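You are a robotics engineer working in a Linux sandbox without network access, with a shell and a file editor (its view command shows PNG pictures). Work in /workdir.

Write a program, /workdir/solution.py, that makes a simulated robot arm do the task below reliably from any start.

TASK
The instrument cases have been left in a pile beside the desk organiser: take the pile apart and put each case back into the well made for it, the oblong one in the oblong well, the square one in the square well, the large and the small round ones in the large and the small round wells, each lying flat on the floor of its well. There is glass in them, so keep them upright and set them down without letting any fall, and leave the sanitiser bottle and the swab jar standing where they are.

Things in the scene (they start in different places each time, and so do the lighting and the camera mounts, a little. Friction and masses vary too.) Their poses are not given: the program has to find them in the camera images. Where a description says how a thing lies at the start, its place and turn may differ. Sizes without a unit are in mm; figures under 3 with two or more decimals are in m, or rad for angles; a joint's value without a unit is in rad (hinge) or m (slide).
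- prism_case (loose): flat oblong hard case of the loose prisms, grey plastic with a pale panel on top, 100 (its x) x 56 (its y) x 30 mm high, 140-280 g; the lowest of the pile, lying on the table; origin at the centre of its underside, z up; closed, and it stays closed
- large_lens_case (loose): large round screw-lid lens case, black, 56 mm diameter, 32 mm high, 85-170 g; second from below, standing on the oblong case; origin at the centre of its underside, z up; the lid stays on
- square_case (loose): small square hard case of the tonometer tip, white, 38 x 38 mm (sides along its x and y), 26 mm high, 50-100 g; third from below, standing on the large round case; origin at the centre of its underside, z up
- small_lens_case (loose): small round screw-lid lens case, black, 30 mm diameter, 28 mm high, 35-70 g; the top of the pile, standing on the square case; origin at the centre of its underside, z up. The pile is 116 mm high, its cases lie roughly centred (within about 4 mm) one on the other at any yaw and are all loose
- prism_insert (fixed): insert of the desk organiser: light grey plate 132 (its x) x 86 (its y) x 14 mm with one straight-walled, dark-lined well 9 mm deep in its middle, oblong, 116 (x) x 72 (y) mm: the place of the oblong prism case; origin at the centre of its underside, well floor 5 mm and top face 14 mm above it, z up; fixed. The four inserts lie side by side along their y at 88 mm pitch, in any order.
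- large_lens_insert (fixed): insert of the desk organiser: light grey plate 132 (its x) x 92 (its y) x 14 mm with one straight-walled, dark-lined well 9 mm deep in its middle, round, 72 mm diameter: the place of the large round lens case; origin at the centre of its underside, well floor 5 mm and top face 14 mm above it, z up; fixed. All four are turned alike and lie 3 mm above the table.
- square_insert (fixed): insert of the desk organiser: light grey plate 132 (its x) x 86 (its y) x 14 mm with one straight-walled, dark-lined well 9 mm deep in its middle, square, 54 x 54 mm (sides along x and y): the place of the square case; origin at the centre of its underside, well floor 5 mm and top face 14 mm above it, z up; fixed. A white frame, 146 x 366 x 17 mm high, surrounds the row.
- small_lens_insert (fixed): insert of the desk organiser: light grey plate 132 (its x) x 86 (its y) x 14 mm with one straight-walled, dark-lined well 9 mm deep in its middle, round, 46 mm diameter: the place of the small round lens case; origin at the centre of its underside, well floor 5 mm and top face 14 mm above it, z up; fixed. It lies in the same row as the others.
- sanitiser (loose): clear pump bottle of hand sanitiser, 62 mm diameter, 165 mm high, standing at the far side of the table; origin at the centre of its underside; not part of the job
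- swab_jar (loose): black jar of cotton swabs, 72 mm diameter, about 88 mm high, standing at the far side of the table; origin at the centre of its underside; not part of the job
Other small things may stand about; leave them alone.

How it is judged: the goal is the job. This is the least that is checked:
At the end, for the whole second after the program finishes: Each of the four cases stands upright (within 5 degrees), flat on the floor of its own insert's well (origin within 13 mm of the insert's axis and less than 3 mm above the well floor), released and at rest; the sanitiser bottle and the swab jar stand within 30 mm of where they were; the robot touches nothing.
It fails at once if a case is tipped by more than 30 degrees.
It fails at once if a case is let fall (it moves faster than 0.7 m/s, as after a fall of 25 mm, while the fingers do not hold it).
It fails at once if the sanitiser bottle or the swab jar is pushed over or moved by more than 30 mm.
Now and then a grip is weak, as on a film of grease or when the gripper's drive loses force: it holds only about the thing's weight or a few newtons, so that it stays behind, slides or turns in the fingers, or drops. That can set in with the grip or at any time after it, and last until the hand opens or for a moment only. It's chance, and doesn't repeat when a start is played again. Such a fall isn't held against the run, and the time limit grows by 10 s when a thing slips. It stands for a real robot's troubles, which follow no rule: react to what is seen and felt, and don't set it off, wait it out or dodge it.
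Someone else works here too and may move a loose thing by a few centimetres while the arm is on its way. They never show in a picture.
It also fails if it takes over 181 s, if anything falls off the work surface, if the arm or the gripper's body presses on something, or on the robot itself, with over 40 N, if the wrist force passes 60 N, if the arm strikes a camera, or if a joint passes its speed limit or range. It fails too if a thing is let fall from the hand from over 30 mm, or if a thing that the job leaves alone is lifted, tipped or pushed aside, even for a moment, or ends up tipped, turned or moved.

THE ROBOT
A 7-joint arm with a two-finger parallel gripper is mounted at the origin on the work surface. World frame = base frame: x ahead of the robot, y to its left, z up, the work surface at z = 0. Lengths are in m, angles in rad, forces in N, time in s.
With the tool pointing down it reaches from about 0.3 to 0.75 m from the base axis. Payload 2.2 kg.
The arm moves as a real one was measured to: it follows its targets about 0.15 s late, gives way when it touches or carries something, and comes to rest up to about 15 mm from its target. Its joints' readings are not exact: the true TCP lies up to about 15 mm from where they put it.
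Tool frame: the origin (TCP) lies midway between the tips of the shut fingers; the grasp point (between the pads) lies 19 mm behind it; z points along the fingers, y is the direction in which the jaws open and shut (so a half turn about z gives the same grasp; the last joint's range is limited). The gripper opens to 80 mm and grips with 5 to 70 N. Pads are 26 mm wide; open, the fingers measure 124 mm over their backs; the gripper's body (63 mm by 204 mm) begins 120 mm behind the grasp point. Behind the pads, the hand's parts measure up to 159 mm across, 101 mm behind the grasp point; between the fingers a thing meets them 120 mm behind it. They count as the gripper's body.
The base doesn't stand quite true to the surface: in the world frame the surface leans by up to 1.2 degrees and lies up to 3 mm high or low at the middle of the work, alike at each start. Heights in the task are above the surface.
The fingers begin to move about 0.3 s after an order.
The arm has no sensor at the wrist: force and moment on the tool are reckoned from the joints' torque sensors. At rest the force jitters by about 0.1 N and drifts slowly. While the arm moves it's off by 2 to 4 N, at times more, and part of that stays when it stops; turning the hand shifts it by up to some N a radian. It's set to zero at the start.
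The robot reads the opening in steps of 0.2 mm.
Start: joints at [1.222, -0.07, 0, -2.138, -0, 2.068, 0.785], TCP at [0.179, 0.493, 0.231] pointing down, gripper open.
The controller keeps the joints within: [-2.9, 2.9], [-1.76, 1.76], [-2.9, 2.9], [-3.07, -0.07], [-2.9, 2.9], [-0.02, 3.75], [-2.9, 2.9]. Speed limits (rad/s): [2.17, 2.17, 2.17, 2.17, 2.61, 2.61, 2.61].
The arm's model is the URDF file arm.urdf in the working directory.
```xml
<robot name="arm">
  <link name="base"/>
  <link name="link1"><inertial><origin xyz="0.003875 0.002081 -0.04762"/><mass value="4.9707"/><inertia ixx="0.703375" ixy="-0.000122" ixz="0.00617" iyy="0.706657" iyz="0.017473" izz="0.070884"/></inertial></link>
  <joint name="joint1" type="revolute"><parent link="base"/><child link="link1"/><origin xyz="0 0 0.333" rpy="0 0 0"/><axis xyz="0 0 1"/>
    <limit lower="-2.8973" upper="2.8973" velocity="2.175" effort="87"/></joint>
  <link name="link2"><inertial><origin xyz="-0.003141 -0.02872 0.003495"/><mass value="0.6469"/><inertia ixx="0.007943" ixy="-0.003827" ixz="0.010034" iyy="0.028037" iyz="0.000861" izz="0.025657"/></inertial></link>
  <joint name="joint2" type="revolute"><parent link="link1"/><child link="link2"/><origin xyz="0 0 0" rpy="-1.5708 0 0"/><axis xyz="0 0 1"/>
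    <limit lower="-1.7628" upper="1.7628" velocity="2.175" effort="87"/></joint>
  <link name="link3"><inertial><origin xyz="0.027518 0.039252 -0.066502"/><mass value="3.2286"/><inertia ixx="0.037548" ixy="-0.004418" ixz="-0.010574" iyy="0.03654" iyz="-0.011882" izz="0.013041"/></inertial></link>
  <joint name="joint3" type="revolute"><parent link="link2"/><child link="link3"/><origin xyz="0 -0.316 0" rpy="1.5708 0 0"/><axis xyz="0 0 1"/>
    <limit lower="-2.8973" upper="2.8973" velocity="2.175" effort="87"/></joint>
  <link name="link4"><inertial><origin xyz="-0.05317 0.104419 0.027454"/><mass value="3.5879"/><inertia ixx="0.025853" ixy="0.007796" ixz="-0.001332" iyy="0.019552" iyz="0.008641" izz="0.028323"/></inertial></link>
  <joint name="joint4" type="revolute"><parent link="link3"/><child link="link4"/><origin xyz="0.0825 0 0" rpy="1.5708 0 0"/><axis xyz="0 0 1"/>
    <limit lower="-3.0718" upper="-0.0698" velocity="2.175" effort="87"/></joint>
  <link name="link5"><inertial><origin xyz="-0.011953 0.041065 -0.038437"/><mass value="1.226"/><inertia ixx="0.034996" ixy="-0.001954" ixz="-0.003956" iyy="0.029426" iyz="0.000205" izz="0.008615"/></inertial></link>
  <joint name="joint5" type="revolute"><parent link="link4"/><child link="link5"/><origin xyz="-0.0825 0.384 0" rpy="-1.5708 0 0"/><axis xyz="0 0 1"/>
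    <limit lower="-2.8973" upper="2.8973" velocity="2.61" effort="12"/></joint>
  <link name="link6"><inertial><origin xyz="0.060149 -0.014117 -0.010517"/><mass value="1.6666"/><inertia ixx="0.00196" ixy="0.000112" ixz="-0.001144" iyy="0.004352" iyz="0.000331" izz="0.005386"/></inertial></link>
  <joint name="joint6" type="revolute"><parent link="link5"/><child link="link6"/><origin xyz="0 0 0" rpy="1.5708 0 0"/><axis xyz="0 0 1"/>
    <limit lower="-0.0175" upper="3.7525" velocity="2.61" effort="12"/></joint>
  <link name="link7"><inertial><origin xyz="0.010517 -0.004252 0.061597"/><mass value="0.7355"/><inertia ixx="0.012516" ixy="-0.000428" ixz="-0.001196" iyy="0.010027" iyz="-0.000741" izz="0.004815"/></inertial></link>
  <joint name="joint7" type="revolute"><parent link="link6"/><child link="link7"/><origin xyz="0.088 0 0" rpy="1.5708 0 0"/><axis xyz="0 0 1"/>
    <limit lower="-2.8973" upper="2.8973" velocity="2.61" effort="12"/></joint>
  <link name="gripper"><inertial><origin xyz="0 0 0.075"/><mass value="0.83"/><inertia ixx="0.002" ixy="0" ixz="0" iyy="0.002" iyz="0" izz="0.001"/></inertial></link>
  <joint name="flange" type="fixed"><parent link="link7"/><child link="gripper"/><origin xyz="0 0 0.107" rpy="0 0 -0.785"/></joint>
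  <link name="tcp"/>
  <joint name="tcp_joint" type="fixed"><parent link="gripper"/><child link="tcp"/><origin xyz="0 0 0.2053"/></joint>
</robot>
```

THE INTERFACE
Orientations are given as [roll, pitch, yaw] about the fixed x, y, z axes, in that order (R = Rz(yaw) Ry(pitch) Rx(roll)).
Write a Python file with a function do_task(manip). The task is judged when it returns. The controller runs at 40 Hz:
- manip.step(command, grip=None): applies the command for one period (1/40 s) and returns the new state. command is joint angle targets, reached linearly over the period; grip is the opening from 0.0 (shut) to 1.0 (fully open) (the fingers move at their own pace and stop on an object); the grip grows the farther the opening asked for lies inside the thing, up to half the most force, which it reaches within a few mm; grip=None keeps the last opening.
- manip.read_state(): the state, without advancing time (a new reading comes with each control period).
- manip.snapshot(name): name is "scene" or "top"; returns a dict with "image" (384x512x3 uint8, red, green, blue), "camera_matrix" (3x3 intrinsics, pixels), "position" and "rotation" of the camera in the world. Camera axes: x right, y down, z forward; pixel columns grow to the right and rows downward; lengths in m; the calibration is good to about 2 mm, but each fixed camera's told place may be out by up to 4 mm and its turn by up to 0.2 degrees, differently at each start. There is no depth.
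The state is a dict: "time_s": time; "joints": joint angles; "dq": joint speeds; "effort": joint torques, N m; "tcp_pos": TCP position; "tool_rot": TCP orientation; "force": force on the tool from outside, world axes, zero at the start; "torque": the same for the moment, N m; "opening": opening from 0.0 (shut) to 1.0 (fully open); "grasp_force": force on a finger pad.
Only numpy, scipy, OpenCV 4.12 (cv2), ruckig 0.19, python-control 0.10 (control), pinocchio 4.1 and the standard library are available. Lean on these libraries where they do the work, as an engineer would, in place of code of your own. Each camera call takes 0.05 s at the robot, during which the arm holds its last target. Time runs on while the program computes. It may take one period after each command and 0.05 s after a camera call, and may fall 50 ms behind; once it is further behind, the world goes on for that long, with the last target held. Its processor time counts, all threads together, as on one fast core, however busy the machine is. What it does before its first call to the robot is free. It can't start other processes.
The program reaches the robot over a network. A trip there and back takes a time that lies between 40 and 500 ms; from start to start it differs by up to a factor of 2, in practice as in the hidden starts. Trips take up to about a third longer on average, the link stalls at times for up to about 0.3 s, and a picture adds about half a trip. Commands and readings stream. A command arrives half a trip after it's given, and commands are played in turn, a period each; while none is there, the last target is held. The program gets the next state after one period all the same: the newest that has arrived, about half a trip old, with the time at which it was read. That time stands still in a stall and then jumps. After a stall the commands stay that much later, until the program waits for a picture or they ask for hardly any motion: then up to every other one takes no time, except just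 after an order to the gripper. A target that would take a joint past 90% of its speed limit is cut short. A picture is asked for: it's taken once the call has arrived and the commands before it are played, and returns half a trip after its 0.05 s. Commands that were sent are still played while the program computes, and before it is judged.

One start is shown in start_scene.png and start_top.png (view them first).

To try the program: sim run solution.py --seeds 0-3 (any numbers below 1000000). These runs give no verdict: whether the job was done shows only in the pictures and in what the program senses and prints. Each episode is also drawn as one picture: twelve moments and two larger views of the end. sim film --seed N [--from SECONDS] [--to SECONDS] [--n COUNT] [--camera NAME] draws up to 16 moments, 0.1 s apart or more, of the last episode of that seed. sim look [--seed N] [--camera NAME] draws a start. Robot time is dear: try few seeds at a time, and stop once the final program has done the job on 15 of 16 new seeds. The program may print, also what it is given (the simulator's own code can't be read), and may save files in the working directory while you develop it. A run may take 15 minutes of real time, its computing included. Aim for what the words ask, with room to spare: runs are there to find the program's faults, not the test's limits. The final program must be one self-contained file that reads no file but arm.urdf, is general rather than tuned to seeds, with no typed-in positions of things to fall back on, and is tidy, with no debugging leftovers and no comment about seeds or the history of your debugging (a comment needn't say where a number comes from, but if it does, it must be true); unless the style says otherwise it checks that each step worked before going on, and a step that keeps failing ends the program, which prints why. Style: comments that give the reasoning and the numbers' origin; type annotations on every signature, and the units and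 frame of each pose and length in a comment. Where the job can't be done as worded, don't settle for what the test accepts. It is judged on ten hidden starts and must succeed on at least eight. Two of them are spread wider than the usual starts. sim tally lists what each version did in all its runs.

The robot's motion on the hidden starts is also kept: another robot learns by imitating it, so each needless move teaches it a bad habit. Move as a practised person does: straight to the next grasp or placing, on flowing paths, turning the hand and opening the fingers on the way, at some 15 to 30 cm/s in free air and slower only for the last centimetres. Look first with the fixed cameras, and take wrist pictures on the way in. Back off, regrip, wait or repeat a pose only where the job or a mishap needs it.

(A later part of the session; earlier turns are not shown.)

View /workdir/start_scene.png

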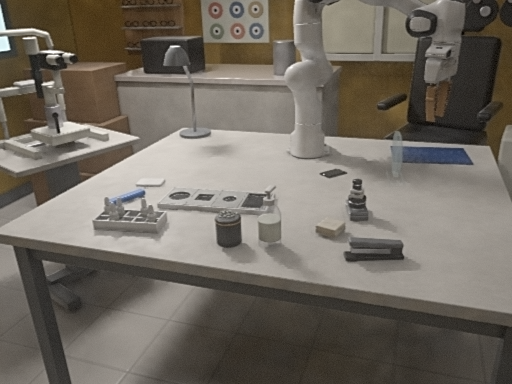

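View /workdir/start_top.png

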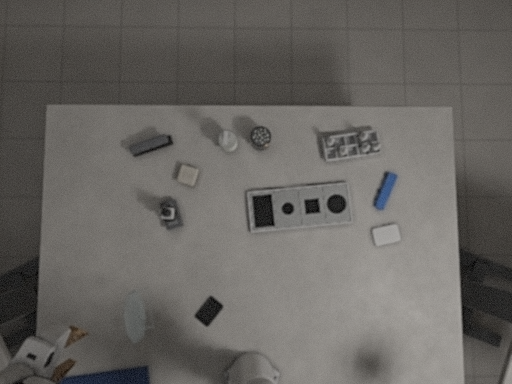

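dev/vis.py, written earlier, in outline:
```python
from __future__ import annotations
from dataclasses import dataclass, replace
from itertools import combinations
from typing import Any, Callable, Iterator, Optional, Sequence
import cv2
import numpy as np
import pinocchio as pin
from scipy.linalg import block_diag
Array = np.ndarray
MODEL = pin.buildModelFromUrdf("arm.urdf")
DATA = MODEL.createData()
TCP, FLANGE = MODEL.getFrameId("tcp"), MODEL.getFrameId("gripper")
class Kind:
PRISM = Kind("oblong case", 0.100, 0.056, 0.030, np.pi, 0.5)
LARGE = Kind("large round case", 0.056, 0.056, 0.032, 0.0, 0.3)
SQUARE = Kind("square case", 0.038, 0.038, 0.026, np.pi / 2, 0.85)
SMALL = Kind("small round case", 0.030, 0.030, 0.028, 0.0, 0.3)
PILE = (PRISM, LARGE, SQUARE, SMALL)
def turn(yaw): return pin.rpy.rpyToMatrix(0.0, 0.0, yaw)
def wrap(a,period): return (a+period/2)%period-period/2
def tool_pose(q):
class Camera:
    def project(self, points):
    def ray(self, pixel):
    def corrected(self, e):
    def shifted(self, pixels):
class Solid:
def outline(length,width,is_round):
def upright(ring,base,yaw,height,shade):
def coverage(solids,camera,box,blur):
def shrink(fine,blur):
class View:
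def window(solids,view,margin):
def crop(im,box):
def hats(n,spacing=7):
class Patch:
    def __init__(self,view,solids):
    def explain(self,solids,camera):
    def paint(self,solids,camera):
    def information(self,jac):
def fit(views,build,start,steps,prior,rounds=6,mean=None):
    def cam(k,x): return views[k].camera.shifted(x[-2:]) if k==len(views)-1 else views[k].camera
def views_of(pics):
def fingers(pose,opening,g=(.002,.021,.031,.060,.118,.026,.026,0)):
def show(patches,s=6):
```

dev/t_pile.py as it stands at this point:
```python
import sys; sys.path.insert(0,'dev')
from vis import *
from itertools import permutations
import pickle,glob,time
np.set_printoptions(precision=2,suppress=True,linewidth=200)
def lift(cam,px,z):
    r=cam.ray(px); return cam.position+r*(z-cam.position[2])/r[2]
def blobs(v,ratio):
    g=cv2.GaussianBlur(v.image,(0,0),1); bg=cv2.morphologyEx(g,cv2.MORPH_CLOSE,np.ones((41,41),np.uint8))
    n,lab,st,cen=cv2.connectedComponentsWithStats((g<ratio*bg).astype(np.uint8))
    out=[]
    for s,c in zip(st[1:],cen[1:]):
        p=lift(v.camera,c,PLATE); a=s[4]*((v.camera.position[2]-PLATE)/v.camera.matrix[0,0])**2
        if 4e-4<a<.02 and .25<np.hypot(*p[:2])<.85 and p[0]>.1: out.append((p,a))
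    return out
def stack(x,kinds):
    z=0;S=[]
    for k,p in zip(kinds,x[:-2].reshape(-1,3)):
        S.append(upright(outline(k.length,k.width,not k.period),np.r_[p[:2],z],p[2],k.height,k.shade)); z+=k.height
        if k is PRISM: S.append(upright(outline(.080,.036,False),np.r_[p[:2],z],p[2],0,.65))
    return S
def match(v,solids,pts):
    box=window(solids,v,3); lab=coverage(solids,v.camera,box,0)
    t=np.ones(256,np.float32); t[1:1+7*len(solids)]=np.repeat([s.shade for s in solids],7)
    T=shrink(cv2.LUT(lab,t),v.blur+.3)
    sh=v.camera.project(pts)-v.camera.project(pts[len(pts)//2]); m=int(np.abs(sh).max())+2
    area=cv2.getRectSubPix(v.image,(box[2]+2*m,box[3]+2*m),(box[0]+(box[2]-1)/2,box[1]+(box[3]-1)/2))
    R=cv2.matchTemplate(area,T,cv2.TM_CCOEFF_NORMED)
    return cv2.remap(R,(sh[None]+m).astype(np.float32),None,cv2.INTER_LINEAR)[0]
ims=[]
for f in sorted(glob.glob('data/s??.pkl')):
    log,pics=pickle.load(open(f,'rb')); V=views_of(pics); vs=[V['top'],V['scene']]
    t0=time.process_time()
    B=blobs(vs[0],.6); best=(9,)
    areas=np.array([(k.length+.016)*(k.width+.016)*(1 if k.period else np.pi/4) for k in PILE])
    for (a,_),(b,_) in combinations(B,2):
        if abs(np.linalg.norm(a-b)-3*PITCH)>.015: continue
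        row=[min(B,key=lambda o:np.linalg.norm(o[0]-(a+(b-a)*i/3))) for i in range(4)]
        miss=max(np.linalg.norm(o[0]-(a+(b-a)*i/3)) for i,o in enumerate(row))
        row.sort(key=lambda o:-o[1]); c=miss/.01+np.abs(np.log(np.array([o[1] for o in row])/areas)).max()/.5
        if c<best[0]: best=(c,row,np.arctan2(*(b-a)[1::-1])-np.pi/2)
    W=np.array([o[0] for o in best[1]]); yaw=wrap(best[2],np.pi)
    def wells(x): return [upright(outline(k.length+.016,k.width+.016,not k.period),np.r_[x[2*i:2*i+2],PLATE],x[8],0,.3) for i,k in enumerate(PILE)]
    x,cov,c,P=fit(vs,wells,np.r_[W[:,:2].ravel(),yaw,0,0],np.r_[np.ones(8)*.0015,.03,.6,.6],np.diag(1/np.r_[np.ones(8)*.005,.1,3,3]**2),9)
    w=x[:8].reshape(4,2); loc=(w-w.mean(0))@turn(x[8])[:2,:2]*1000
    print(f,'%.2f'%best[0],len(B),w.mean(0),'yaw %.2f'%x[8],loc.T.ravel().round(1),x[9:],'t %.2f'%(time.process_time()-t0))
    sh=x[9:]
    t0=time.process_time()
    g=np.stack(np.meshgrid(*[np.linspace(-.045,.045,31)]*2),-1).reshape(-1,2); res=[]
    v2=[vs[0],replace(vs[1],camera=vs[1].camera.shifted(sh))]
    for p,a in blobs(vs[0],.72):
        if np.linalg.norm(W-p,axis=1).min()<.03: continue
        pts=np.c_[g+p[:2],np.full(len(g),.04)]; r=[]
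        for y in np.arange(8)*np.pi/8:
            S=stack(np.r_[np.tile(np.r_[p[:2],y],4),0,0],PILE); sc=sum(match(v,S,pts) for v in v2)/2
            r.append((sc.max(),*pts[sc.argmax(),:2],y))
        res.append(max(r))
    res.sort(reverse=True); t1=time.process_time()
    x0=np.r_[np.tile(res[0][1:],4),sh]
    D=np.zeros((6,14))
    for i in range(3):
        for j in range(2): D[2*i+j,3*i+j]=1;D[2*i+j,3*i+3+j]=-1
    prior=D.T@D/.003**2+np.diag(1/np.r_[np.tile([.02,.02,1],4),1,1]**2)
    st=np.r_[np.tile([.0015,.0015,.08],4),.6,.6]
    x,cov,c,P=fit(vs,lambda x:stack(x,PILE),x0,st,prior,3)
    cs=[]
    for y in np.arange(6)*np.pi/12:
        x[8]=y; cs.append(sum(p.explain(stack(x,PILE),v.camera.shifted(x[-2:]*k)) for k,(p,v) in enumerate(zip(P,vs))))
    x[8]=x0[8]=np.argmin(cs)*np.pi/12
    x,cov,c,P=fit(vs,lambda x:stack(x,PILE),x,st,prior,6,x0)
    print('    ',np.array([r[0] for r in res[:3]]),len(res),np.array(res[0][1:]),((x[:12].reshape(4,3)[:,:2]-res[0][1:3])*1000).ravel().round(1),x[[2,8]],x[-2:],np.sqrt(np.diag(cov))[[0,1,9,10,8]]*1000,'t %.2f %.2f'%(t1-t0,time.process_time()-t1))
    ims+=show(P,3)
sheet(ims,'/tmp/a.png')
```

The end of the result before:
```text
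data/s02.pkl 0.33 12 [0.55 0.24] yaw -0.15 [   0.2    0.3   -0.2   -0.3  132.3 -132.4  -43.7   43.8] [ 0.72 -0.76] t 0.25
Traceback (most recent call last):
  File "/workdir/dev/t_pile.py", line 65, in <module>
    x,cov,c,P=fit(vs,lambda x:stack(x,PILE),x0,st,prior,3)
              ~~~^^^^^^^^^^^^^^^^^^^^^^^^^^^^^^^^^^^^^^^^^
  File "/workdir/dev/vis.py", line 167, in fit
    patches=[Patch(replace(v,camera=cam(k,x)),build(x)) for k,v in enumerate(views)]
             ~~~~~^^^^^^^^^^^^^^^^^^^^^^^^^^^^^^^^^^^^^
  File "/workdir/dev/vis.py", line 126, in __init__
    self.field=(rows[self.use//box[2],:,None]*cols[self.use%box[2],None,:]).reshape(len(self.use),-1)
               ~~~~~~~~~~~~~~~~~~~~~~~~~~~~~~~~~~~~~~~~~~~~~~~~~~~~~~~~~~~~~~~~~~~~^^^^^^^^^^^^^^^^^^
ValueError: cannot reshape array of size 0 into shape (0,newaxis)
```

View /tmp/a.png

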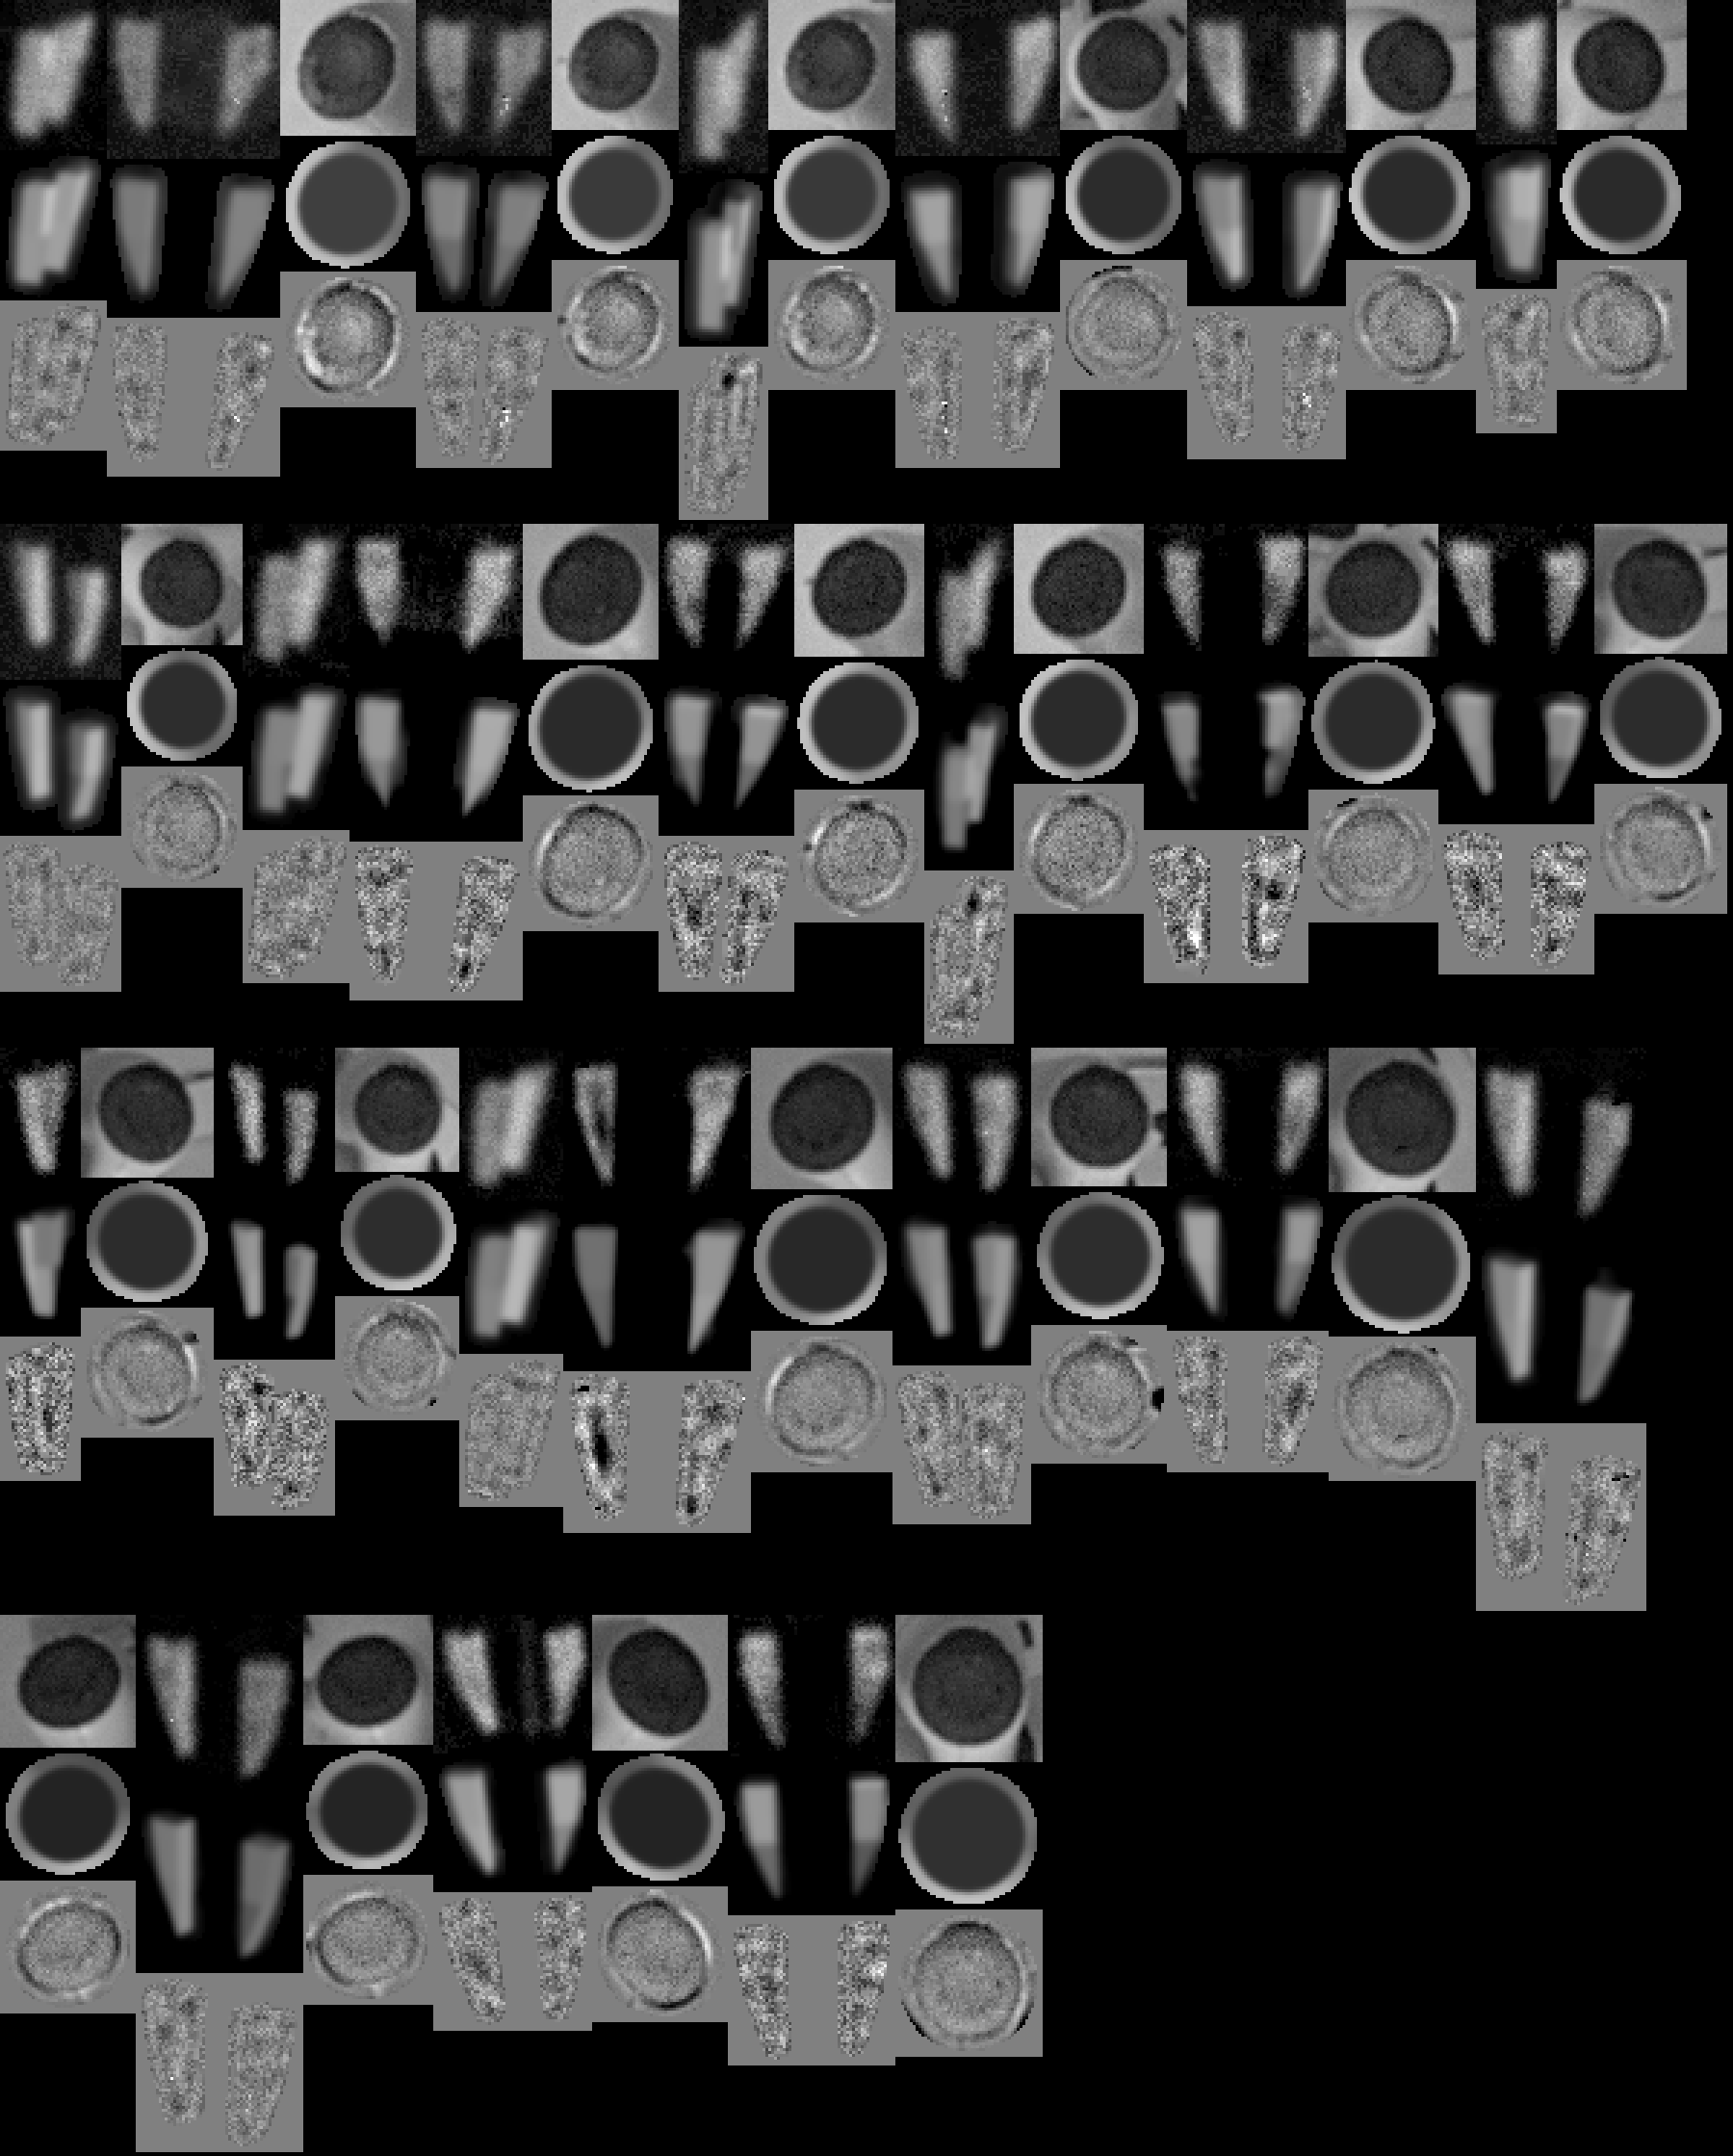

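```bash
cd /workdir; sed -i 's/    T=shrink(cv2.LUT(lab,t),v.blur+.3)/    T=shrink(cv2.LUT(lab,t),v.blur+.3)\n    if min(T.shape)<15: return np.zeros(len(pts))/' dev/t_pile.py; OMP_NUM_THREADS=1 python dev/t_pile.py
```

View /tmp/a.png

```text
data/s02.pkl 0.33 12 [0.55 0.24] yaw -0.15 [   0.2    0.3   -0.2   -0.3  132.3 -132.4  -43.7   43.8] [ 0.72 -0.76] t 0.45
     [0.77 0.7  0.37] 8 [ 0.64 -0.2   2.36] [-3.7 -1.7 -2.1 -2.1 -6.9 -0.7 -3.8 -3.5] [2.25 0.08] [ 1.07 -0.11] [ 0.31  0.34  0.39  0.46 22.89] t 0.19 0.26
data/s03.pkl 0.46 12 [ 0.52 -0.22] yaw 0.05 [   1.3   -0.9    0.5   -0.8   43.3 -131.5  131.8  -43.5] [0.31 1.81] t 0.31
     [0.75 0.67 0.48] 7 [0.46 0.26 1.18] [-4.5  2.4 -2.4  2.4 -6.9  1.7 -4.7  1.1] [1.36 1.14] [0.24 1.45] [ 0.36  0.38  0.32  0.37 15.58] t 0.18 0.27
data/s04.pkl 0.39 13 [0.54 0.15] yaw -0.17 [  -0.2   -1.3    0.8    0.8  131.7   43.4  -43.5 -131.6] [-0.13 -1.54] t 0.37
     [0.72 0.63 0.49] 8 [ 0.56 -0.12  1.18] [-7.6  1.7 -7.  -4.7 -7.5 -7.4 -2.1 -4.9] [1.35 0.64] [0.07 0.29] [ 0.44  0.33  0.38  0.33 22.48] t 0.20 0.26
data/s05.pkl 0.39 13 [ 0.52 -0.26] yaw -0.08 [   0.5   -0.3   -0.2    0.    44.5 -130.6  130.   -44. ] [-1.49  1.02] t 0.33
     [0.78 0.62 0.58] 6 [0.67 0.19 1.96] [ 2.9 -3.3 -0.1 -1.5 -3.3  0.3 -1.4  1.8] [1.92 0.98] [-0.89 -0.74] [ 0.37  0.34  0.43  0.43 22.48] t 0.14 0.28
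data/s06.pkl 0.46 10 [0.53 0.16] yaw -0.05 [  -1.     0.5    1.    -0.5  132.4  -44.3 -131.5   43.4] [-0.1   0.11] t 0.37
     [0.74 0.56 0.56] 7 [ 0.67 -0.27  1.18] [-5.  -5.8 -2.1 -2.6 -5.8 -0.8 -5.5 -0.8] [1.31 0.19] [-0.85  1.1 ] [ 0.4   0.37  0.45  0.45 26.38] t 0.17 0.27
data/s07.pkl 0.36 16 [ 0.44 -0.18] yaw -0.11 [   1.4   -1.4   -0.3    0.2 -131.5   43.5  131.7  -43.7] [1.13 0.82] t 0.34
     [0.81 0.61 0.45] 8 [0.5  0.13 2.36] [ 1.5  0.8  0.1  0.9  0.1  0.5 -0.9 -2.9] [2.38 0.79] [ 1.09 -0.7 ] [ 0.37  0.35  0.32  0.39 18.94] t 0.19 0.26
data/s08.pkl 0.44 13 [0.55 0.21] yaw 0.12 [   0.6    0.2   -0.1   -0.8   43.5 -132.2  -43.6  132.2] [0.48 0.43] t 0.31
     [0.82 0.65 0.37] 6 [ 0.53 -0.16  0.39] [ 0.9  1.1  3.5  4.   0.3  0.6 -0.2 -1.9] [0.34 0.16] [0.48 0.3 ] [ 0.57  0.4   0.94  0.63 26.42] t 0.13 0.19
data/s09.pkl 0.36 10 [ 0.46 -0.28] yaw 0.12 [   0.1   -0.8    0.7   -0.   -43.3  131.  -130.    42.4] [0.55 2.08] t 0.29
     [0.75 0.54 0.53] 6 [0.65 0.11 1.96] [-1.4 -0.7  1.1  0.7  0.   0.2 -0.3 -2.3] [1.95 0.82] [0.84 0.42] [ 0.45  0.33  0.32  0.3  13.74] t 0.15 0.26
data/s10.pkl 0.43 12 [0.52 0.26] yaw -0.14 [  -0.3    0.3   -0.2    0.2  132.6  -44.3   44.2 -132.5] [ 1.04 -0.34] t 0.38
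     [0.74 0.68 0.42] 5 [ 0.63 -0.14  0.39] [-2.6 -2.4  1.8  1.4 -5.2  1.5 -2.5 -1.7] [0.38 0.21] [1.46 0.05] [ 0.37  0.4   0.38  0.4  18.02] t 0.13 0.21
data/s11.pkl 0.44 11 [0.5 0.1] yaw -0.19 [   0.8   -2.1   -1.     2.2  -43.2  131.7   43.7 -132.2] [-0.65 -0.14] t 0.32
     [0.79 0.66 0.47] 8 [ 0.47 -0.21  2.75] [-4.8 -0.7 -7.  -1.6 -8.6 -1.8 -2.5 -2.1] [2.99 0.42] [-1.13  1.1 ] [ 0.32  0.33  0.39  0.47 22.91] t 0.19 0.23
data/s12.pkl 0.45 10 [ 0.59 -0.1 ] yaw -0.12 [   0.8   -0.4    0.3   -0.6 -130.4   42.4  -43.5  131.6] [-0.35  2.35] t 0.35
     [0.71 0.58 0.55] 8 [0.63 0.21 1.18] [-2.1  2.1 -0.7  1.3 -2.2  5.1  0.4  1.2] [1.21 0.05] [-0.26  1.15] [ 0.29  0.29  0.33  0.38 13.29] t 0.20 0.27
data/s13.pkl 0.46 10 [ 0.52 -0.18] yaw -0.09 [   0.3    0.1    0.2   -0.7  -43.7   43.5 -131.1  131.3] [0.59 1.34] t 0.27
     [0.77 0.67 0.5 ] 9 [0.57 0.25 0.39] [ 6.3  2.7  0.   0.9 -1.5  1.6 -1.4  2.2] [0.25 0.97] [-0.11 -0.37] [ 0.45  0.42  0.44  0.43 20.92] t 0.15 0.15
data/s14.pkl 0.32 11 [ 0.51 -0.19] yaw 0.15 [   0.2    0.1   -0.3   -0.    43.5  -43.7 -131.5  131.7] [-0.76  2.2 ] t 0.25
     [0.85 0.64 0.53] 7 [0.5  0.08 1.96] [-1.  -2.2 -2.5 -1.2 -7.  -0.2 -6.8 -1.1] [1.97 1.19] [-0.95  1.25] [ 0.27  0.29  0.34  0.31 18.63] t 0.15 0.20
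data/s15.pkl 0.59 11 [0.48 0.15] yaw -0.17 [   1.1   -1.5   -0.1    0.5  132.2 -131.9  -43.8   43.5] [-0.04  0.41] t 0.24
     [0.75 0.63 0.51] 7 [ 0.63 -0.23  1.96] [-1.2 -1.4 -3.3 -0.7 -6.3  3.4 -4.7 -0.7] [2.11 0.2 ] [-0.13  2.14] [ 0.31  0.41  0.3   0.42 13.51] t 0.11 0.15
data/s16.pkl 0.27 11 [ 0.5  -0.18] yaw -0.06 [   0.7   -0.1   -1.     0.4   44.3  131.6 -131.7  -44.2] [1.72 2.45] t 0.22
     [0.78 0.59 0.58] 7 [0.62 0.22 2.75] [ 2.2  2.8  2.4 -0.3  1.6 -1.4  3.9 -1.6] [2.8  0.06] [2.6  0.88] [ 0.33  0.31  0.34  0.4  14.75] t 0.10 0.16
data/s17.pkl 0.54 13 [0.45 0.11] yaw -0.05 [   1.9   -0.3   -0.5   -1.2 -131.4  -44.5   43.8  132.1] [-2.31  1.19] t 0.20
     [0.82 0.66 0.6 ] 8 [ 0.49 -0.18  0.39] [-1.5  1.3 -3.3  0.4 -1.3 -0.7 -2.2  0.4] [0.24 1.05] [-2.52  0.9 ] [ 0.48  0.39  0.65  0.45 40.74] t 0.12 0.13
data/s18.pkl 0.45 12 [ 0.63 -0.15] yaw -0.15 [  -1.5    0.1    0.7    0.8 -129.3  -44.6  130.9   43. ] [1.05 2.43] t 0.27
     [0.7  0.63 0.52] 7 [0.51 0.17 1.96] [ 1.5 -3.7  3.8 -0.5  0.3 -2.2  2.1  1.5] [1.8  0.24] [2.12 1.14] [ 0.48  0.4   1.05  0.68 27.19] t 0.12 0.16
data/s19.pkl 0.45 10 [ 0.42 -0.14] yaw -0.16 [   0.    -0.     0.5   -0.5   44.   -43.2  130.1 -131. ] [-0.18 -0.12] t 0.19
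     [0.8  0.41 0.4 ] 7 [0.54 0.22 1.18] [-3.6  3.5 -0.7  1.  -4.1 -0.3 -1.8 -3.4] [1.12 0.1 ] [-0.54 -0.63] [ 0.34  0.36  0.34  0.43 14.73] t 0.11 0.25
data/s20.pkl 0.70 11 [ 0.54 -0.25] yaw 0.01 [   1.7   -0.3    0.1   -1.6 -131.1   43.7  -44.3  131.7] [0.34 1.91] t 0.30
     [0.72 0.7  0.43] 7 [0.47 0.14 1.18] [-3.8  4.8  1.4  2.1  4.4  0.5  6.4 -1.3] [1.2  1.04] [0.38 0.87] [ 0.32  0.35  0.75  0.64 37.68] t 0.20 0.27
data/s21.pkl 0.49 11 [0.45 0.08] yaw -0.16 [  -0.1    0.5   -0.3   -0.1  -43.4   43.2 -131.4  131.7] [-0.56 -0.62] t 0.35
     [0.81 0.64 0.45] 8 [ 0.59 -0.2   1.96] [-0.3  0.2 -0.9 -1.9 -3.3 -4.3 -4.9 -5.5] [1.96 0.58] [-0.12 -0.6 ] [ 0.44  0.39  0.58  0.52 24.02] t 0.21 0.26
```

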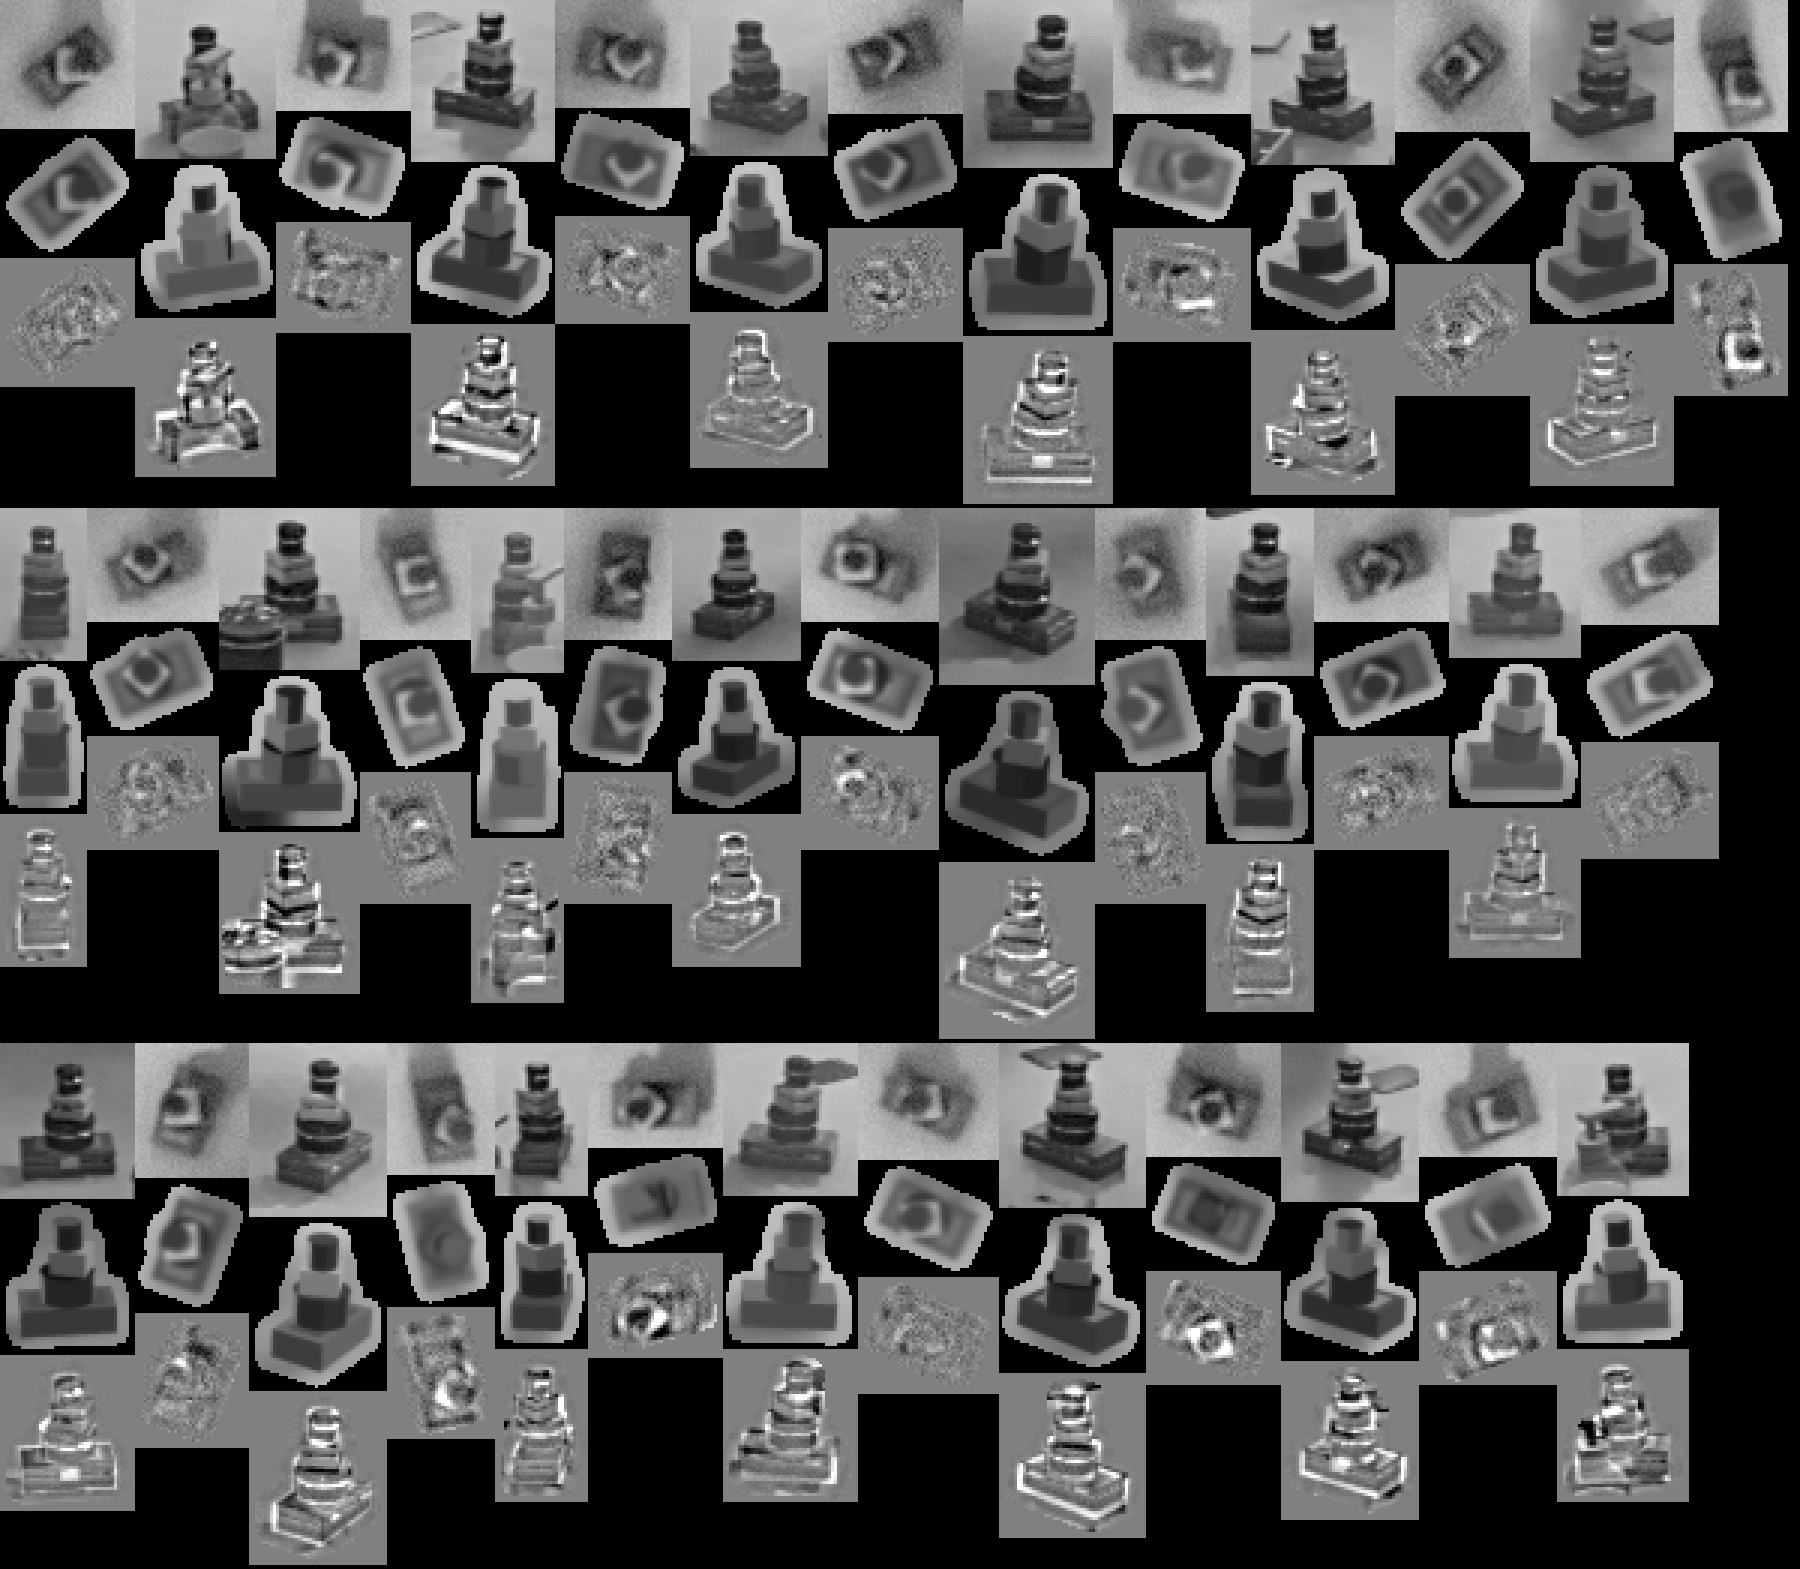

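```bash
cd /workdir; cat >> dev/t_pile.py <<'E'
pickle.dump(FIT,open('data/fits.pkl','wb'))
E
sed -i 's/^ims=\[\]/ims=[];FIT=[]/; s/^    ims+=show(P,3)/    ims+=show(P,3); FIT.append((f,x,w,sh))/' dev/t_pile.py; OMP_NUM_THREADS=1 python dev/t_pile.py >/dev/null; cat > dev/avg.py <<'E'
import sys; sys.path.insert(0,'dev')
from vis import *
import pickle
FIT=pickle.load(open('data/fits.pkl','rb')); out=[[] for _ in range(6)]
a=np.arange(-.06,.06,.0004); U,W=np.meshgrid(a,-a)
for f,x,w,sh in FIT:
    V=views_of(pickle.load(open(f,'rb'))[1]); z=0
    for i,k in enumerate(PILE):
        c=np.r_[x[3*i:3*i+2],z+k.height/2]; cam=V['scene'].camera.shifted(x[-2:]); d=c-cam.position; d/=np.linalg.norm(d); r=np.cross(d,[0,0,1]); r/=np.linalg.norm(r); u=np.cross(r,d)
        if i:
            im=cv2.remap(V['scene'].image,cam.project(c+U[...,None]*r+W[...,None]*u).astype(np.float32),None,cv2.INTER_CUBIC); out[i].append(im/np.median(im[:,:20]))
        if i in (0,3):
            R=turn(x[3*i+2]); im=cv2.remap(V['top'].image,V['top'].camera.project(c+[0,0,k.height/2]+U[...,None]*R[:,0]+W[...,None]*R[:,1]).astype(np.float32),None,cv2.INTER_CUBIC); out[0 if i==0 else 4].append(im/np.percentile(im,90))
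        z+=k.height
    im=cv2.remap(V['top'].image,V['top'].camera.project(np.r_[w[1],PLATE]+U[...,None]*[1,0,0]+W[...,None]*[0,1,0]).astype(np.float32),None,cv2.INTER_CUBIC); out[5].append(im/np.percentile(im,90))
M=[np.median(o,0) for o in out]
np.set_printoptions(precision=2,suppress=True,linewidth=250)
print('prism row',M[0][150,::5]);print('well',M[5][150,::5]);print('large col',M[1][::5,150]);print('small lid row',M[3][130,::5]);print('small body row',M[3][180,::5])
cv2.imwrite('/tmp/a.png',cv2.resize(np.clip(np.vstack([np.hstack(M[:3]),np.hstack(M[3:])])*200,0,255).astype(np.uint8),None,fx=1.5,fy=1.5))
E
python dev/avg.py
```

View /tmp/a.png

```text
prism row [0.74 0.69 0.67 0.66 0.65 0.62 0.56 0.54 0.53 0.55 0.54 0.56 0.55 0.52 0.56 0.53 0.51 0.48 0.45 0.45 0.43 0.45 0.48 0.48 0.53 0.55 0.56 0.54 0.49 0.43 0.44 0.47 0.47 0.46 0.42 0.45 0.52 0.55 0.52 0.47 0.49 0.45 0.45 0.43 0.49 0.54 0.58 0.59 0.58
 0.57 0.54 0.53 0.51 0.53 0.58 0.63 0.69 0.77 0.81 0.85]
well [0.96 0.95 0.95 0.96 0.95 0.95 0.97 0.98 0.99 0.99 0.96 0.91 0.76 0.6  0.45 0.29 0.18 0.17 0.21 0.23 0.26 0.28 0.29 0.3  0.29 0.3  0.28 0.28 0.28 0.27 0.26 0.27 0.28 0.28 0.27 0.26 0.28 0.28 0.27 0.26 0.28 0.23 0.23 0.19 0.21 0.31 0.44 0.62 0.78
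 0.88 0.95 0.97 0.96 0.93 0.93 0.93 0.94 0.94 0.92 0.91]
large col [0.33 0.29 0.26 0.34 0.38 0.46 0.37 0.31 0.24 0.23 0.26 0.4  0.6  0.66 0.69 0.69 0.66 0.58 0.57 0.57 0.56 0.54 0.56 0.54 0.48 0.46 0.35 0.26 0.23 0.31 0.32 0.37 0.38 0.43 0.48 0.45 0.33 0.23 0.24 0.25 0.32 0.33 0.4  0.42 0.48 0.51 0.49 0.49 0.44
 0.41 0.41 0.41 0.36 0.38 0.45 0.47 0.53 0.58 0.65 0.67]
small lid row [1.01 1.01 1.01 1.01 1.02 1.01 1.01 1.01 1.01 1.01 1.01 1.01 1.01 1.01 1.01 1.01 1.01 1.01 1.02 1.02 1.03 1.05 1.04 0.88 0.62 0.37 0.26 0.26 0.27 0.3  0.3  0.3  0.31 0.29 0.32 0.36 0.42 0.65 0.95 1.04 1.06 1.05 1.04 1.03 1.03 1.03 1.03 1.03 1.03
 1.03 1.03 1.03 1.03 1.03 1.04 1.04 1.04 1.04 1.04 1.04]
small body row [0.99 1.   1.   1.   0.99 0.99 1.   1.   0.99 1.   1.   1.   1.   1.   1.   1.01 1.01 1.   0.97 0.98 0.99 0.98 0.94 0.82 0.69 0.55 0.37 0.27 0.23 0.23 0.23 0.24 0.26 0.26 0.3  0.36 0.42 0.58 0.75 0.87 0.96 0.95 0.93 0.99 1.02 1.02 1.01 1.02 1.02
 1.02 1.02 1.02 1.02 1.03 1.02 1.02 1.02 1.02 1.02 1.02]
```

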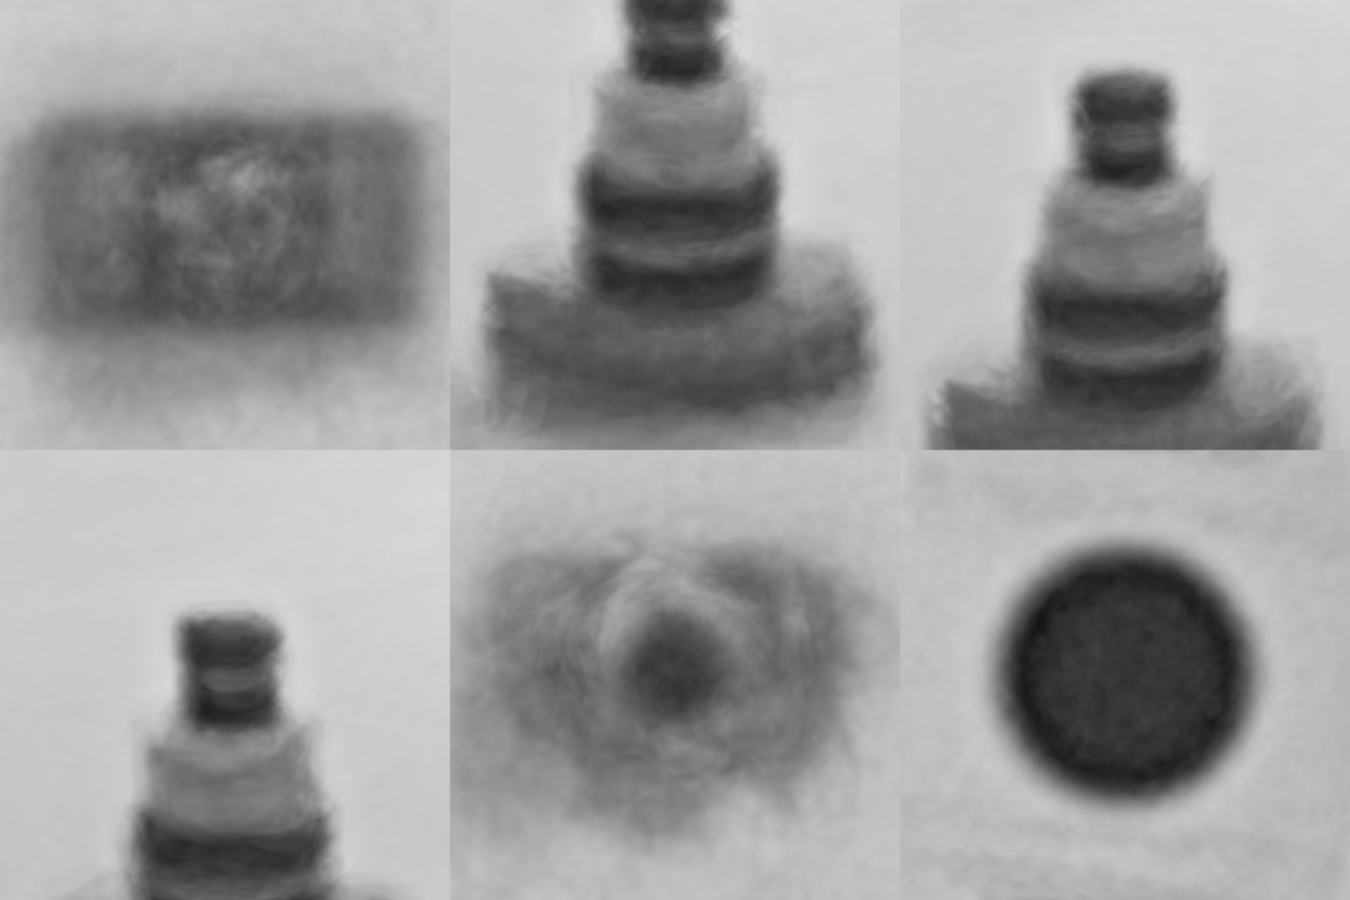

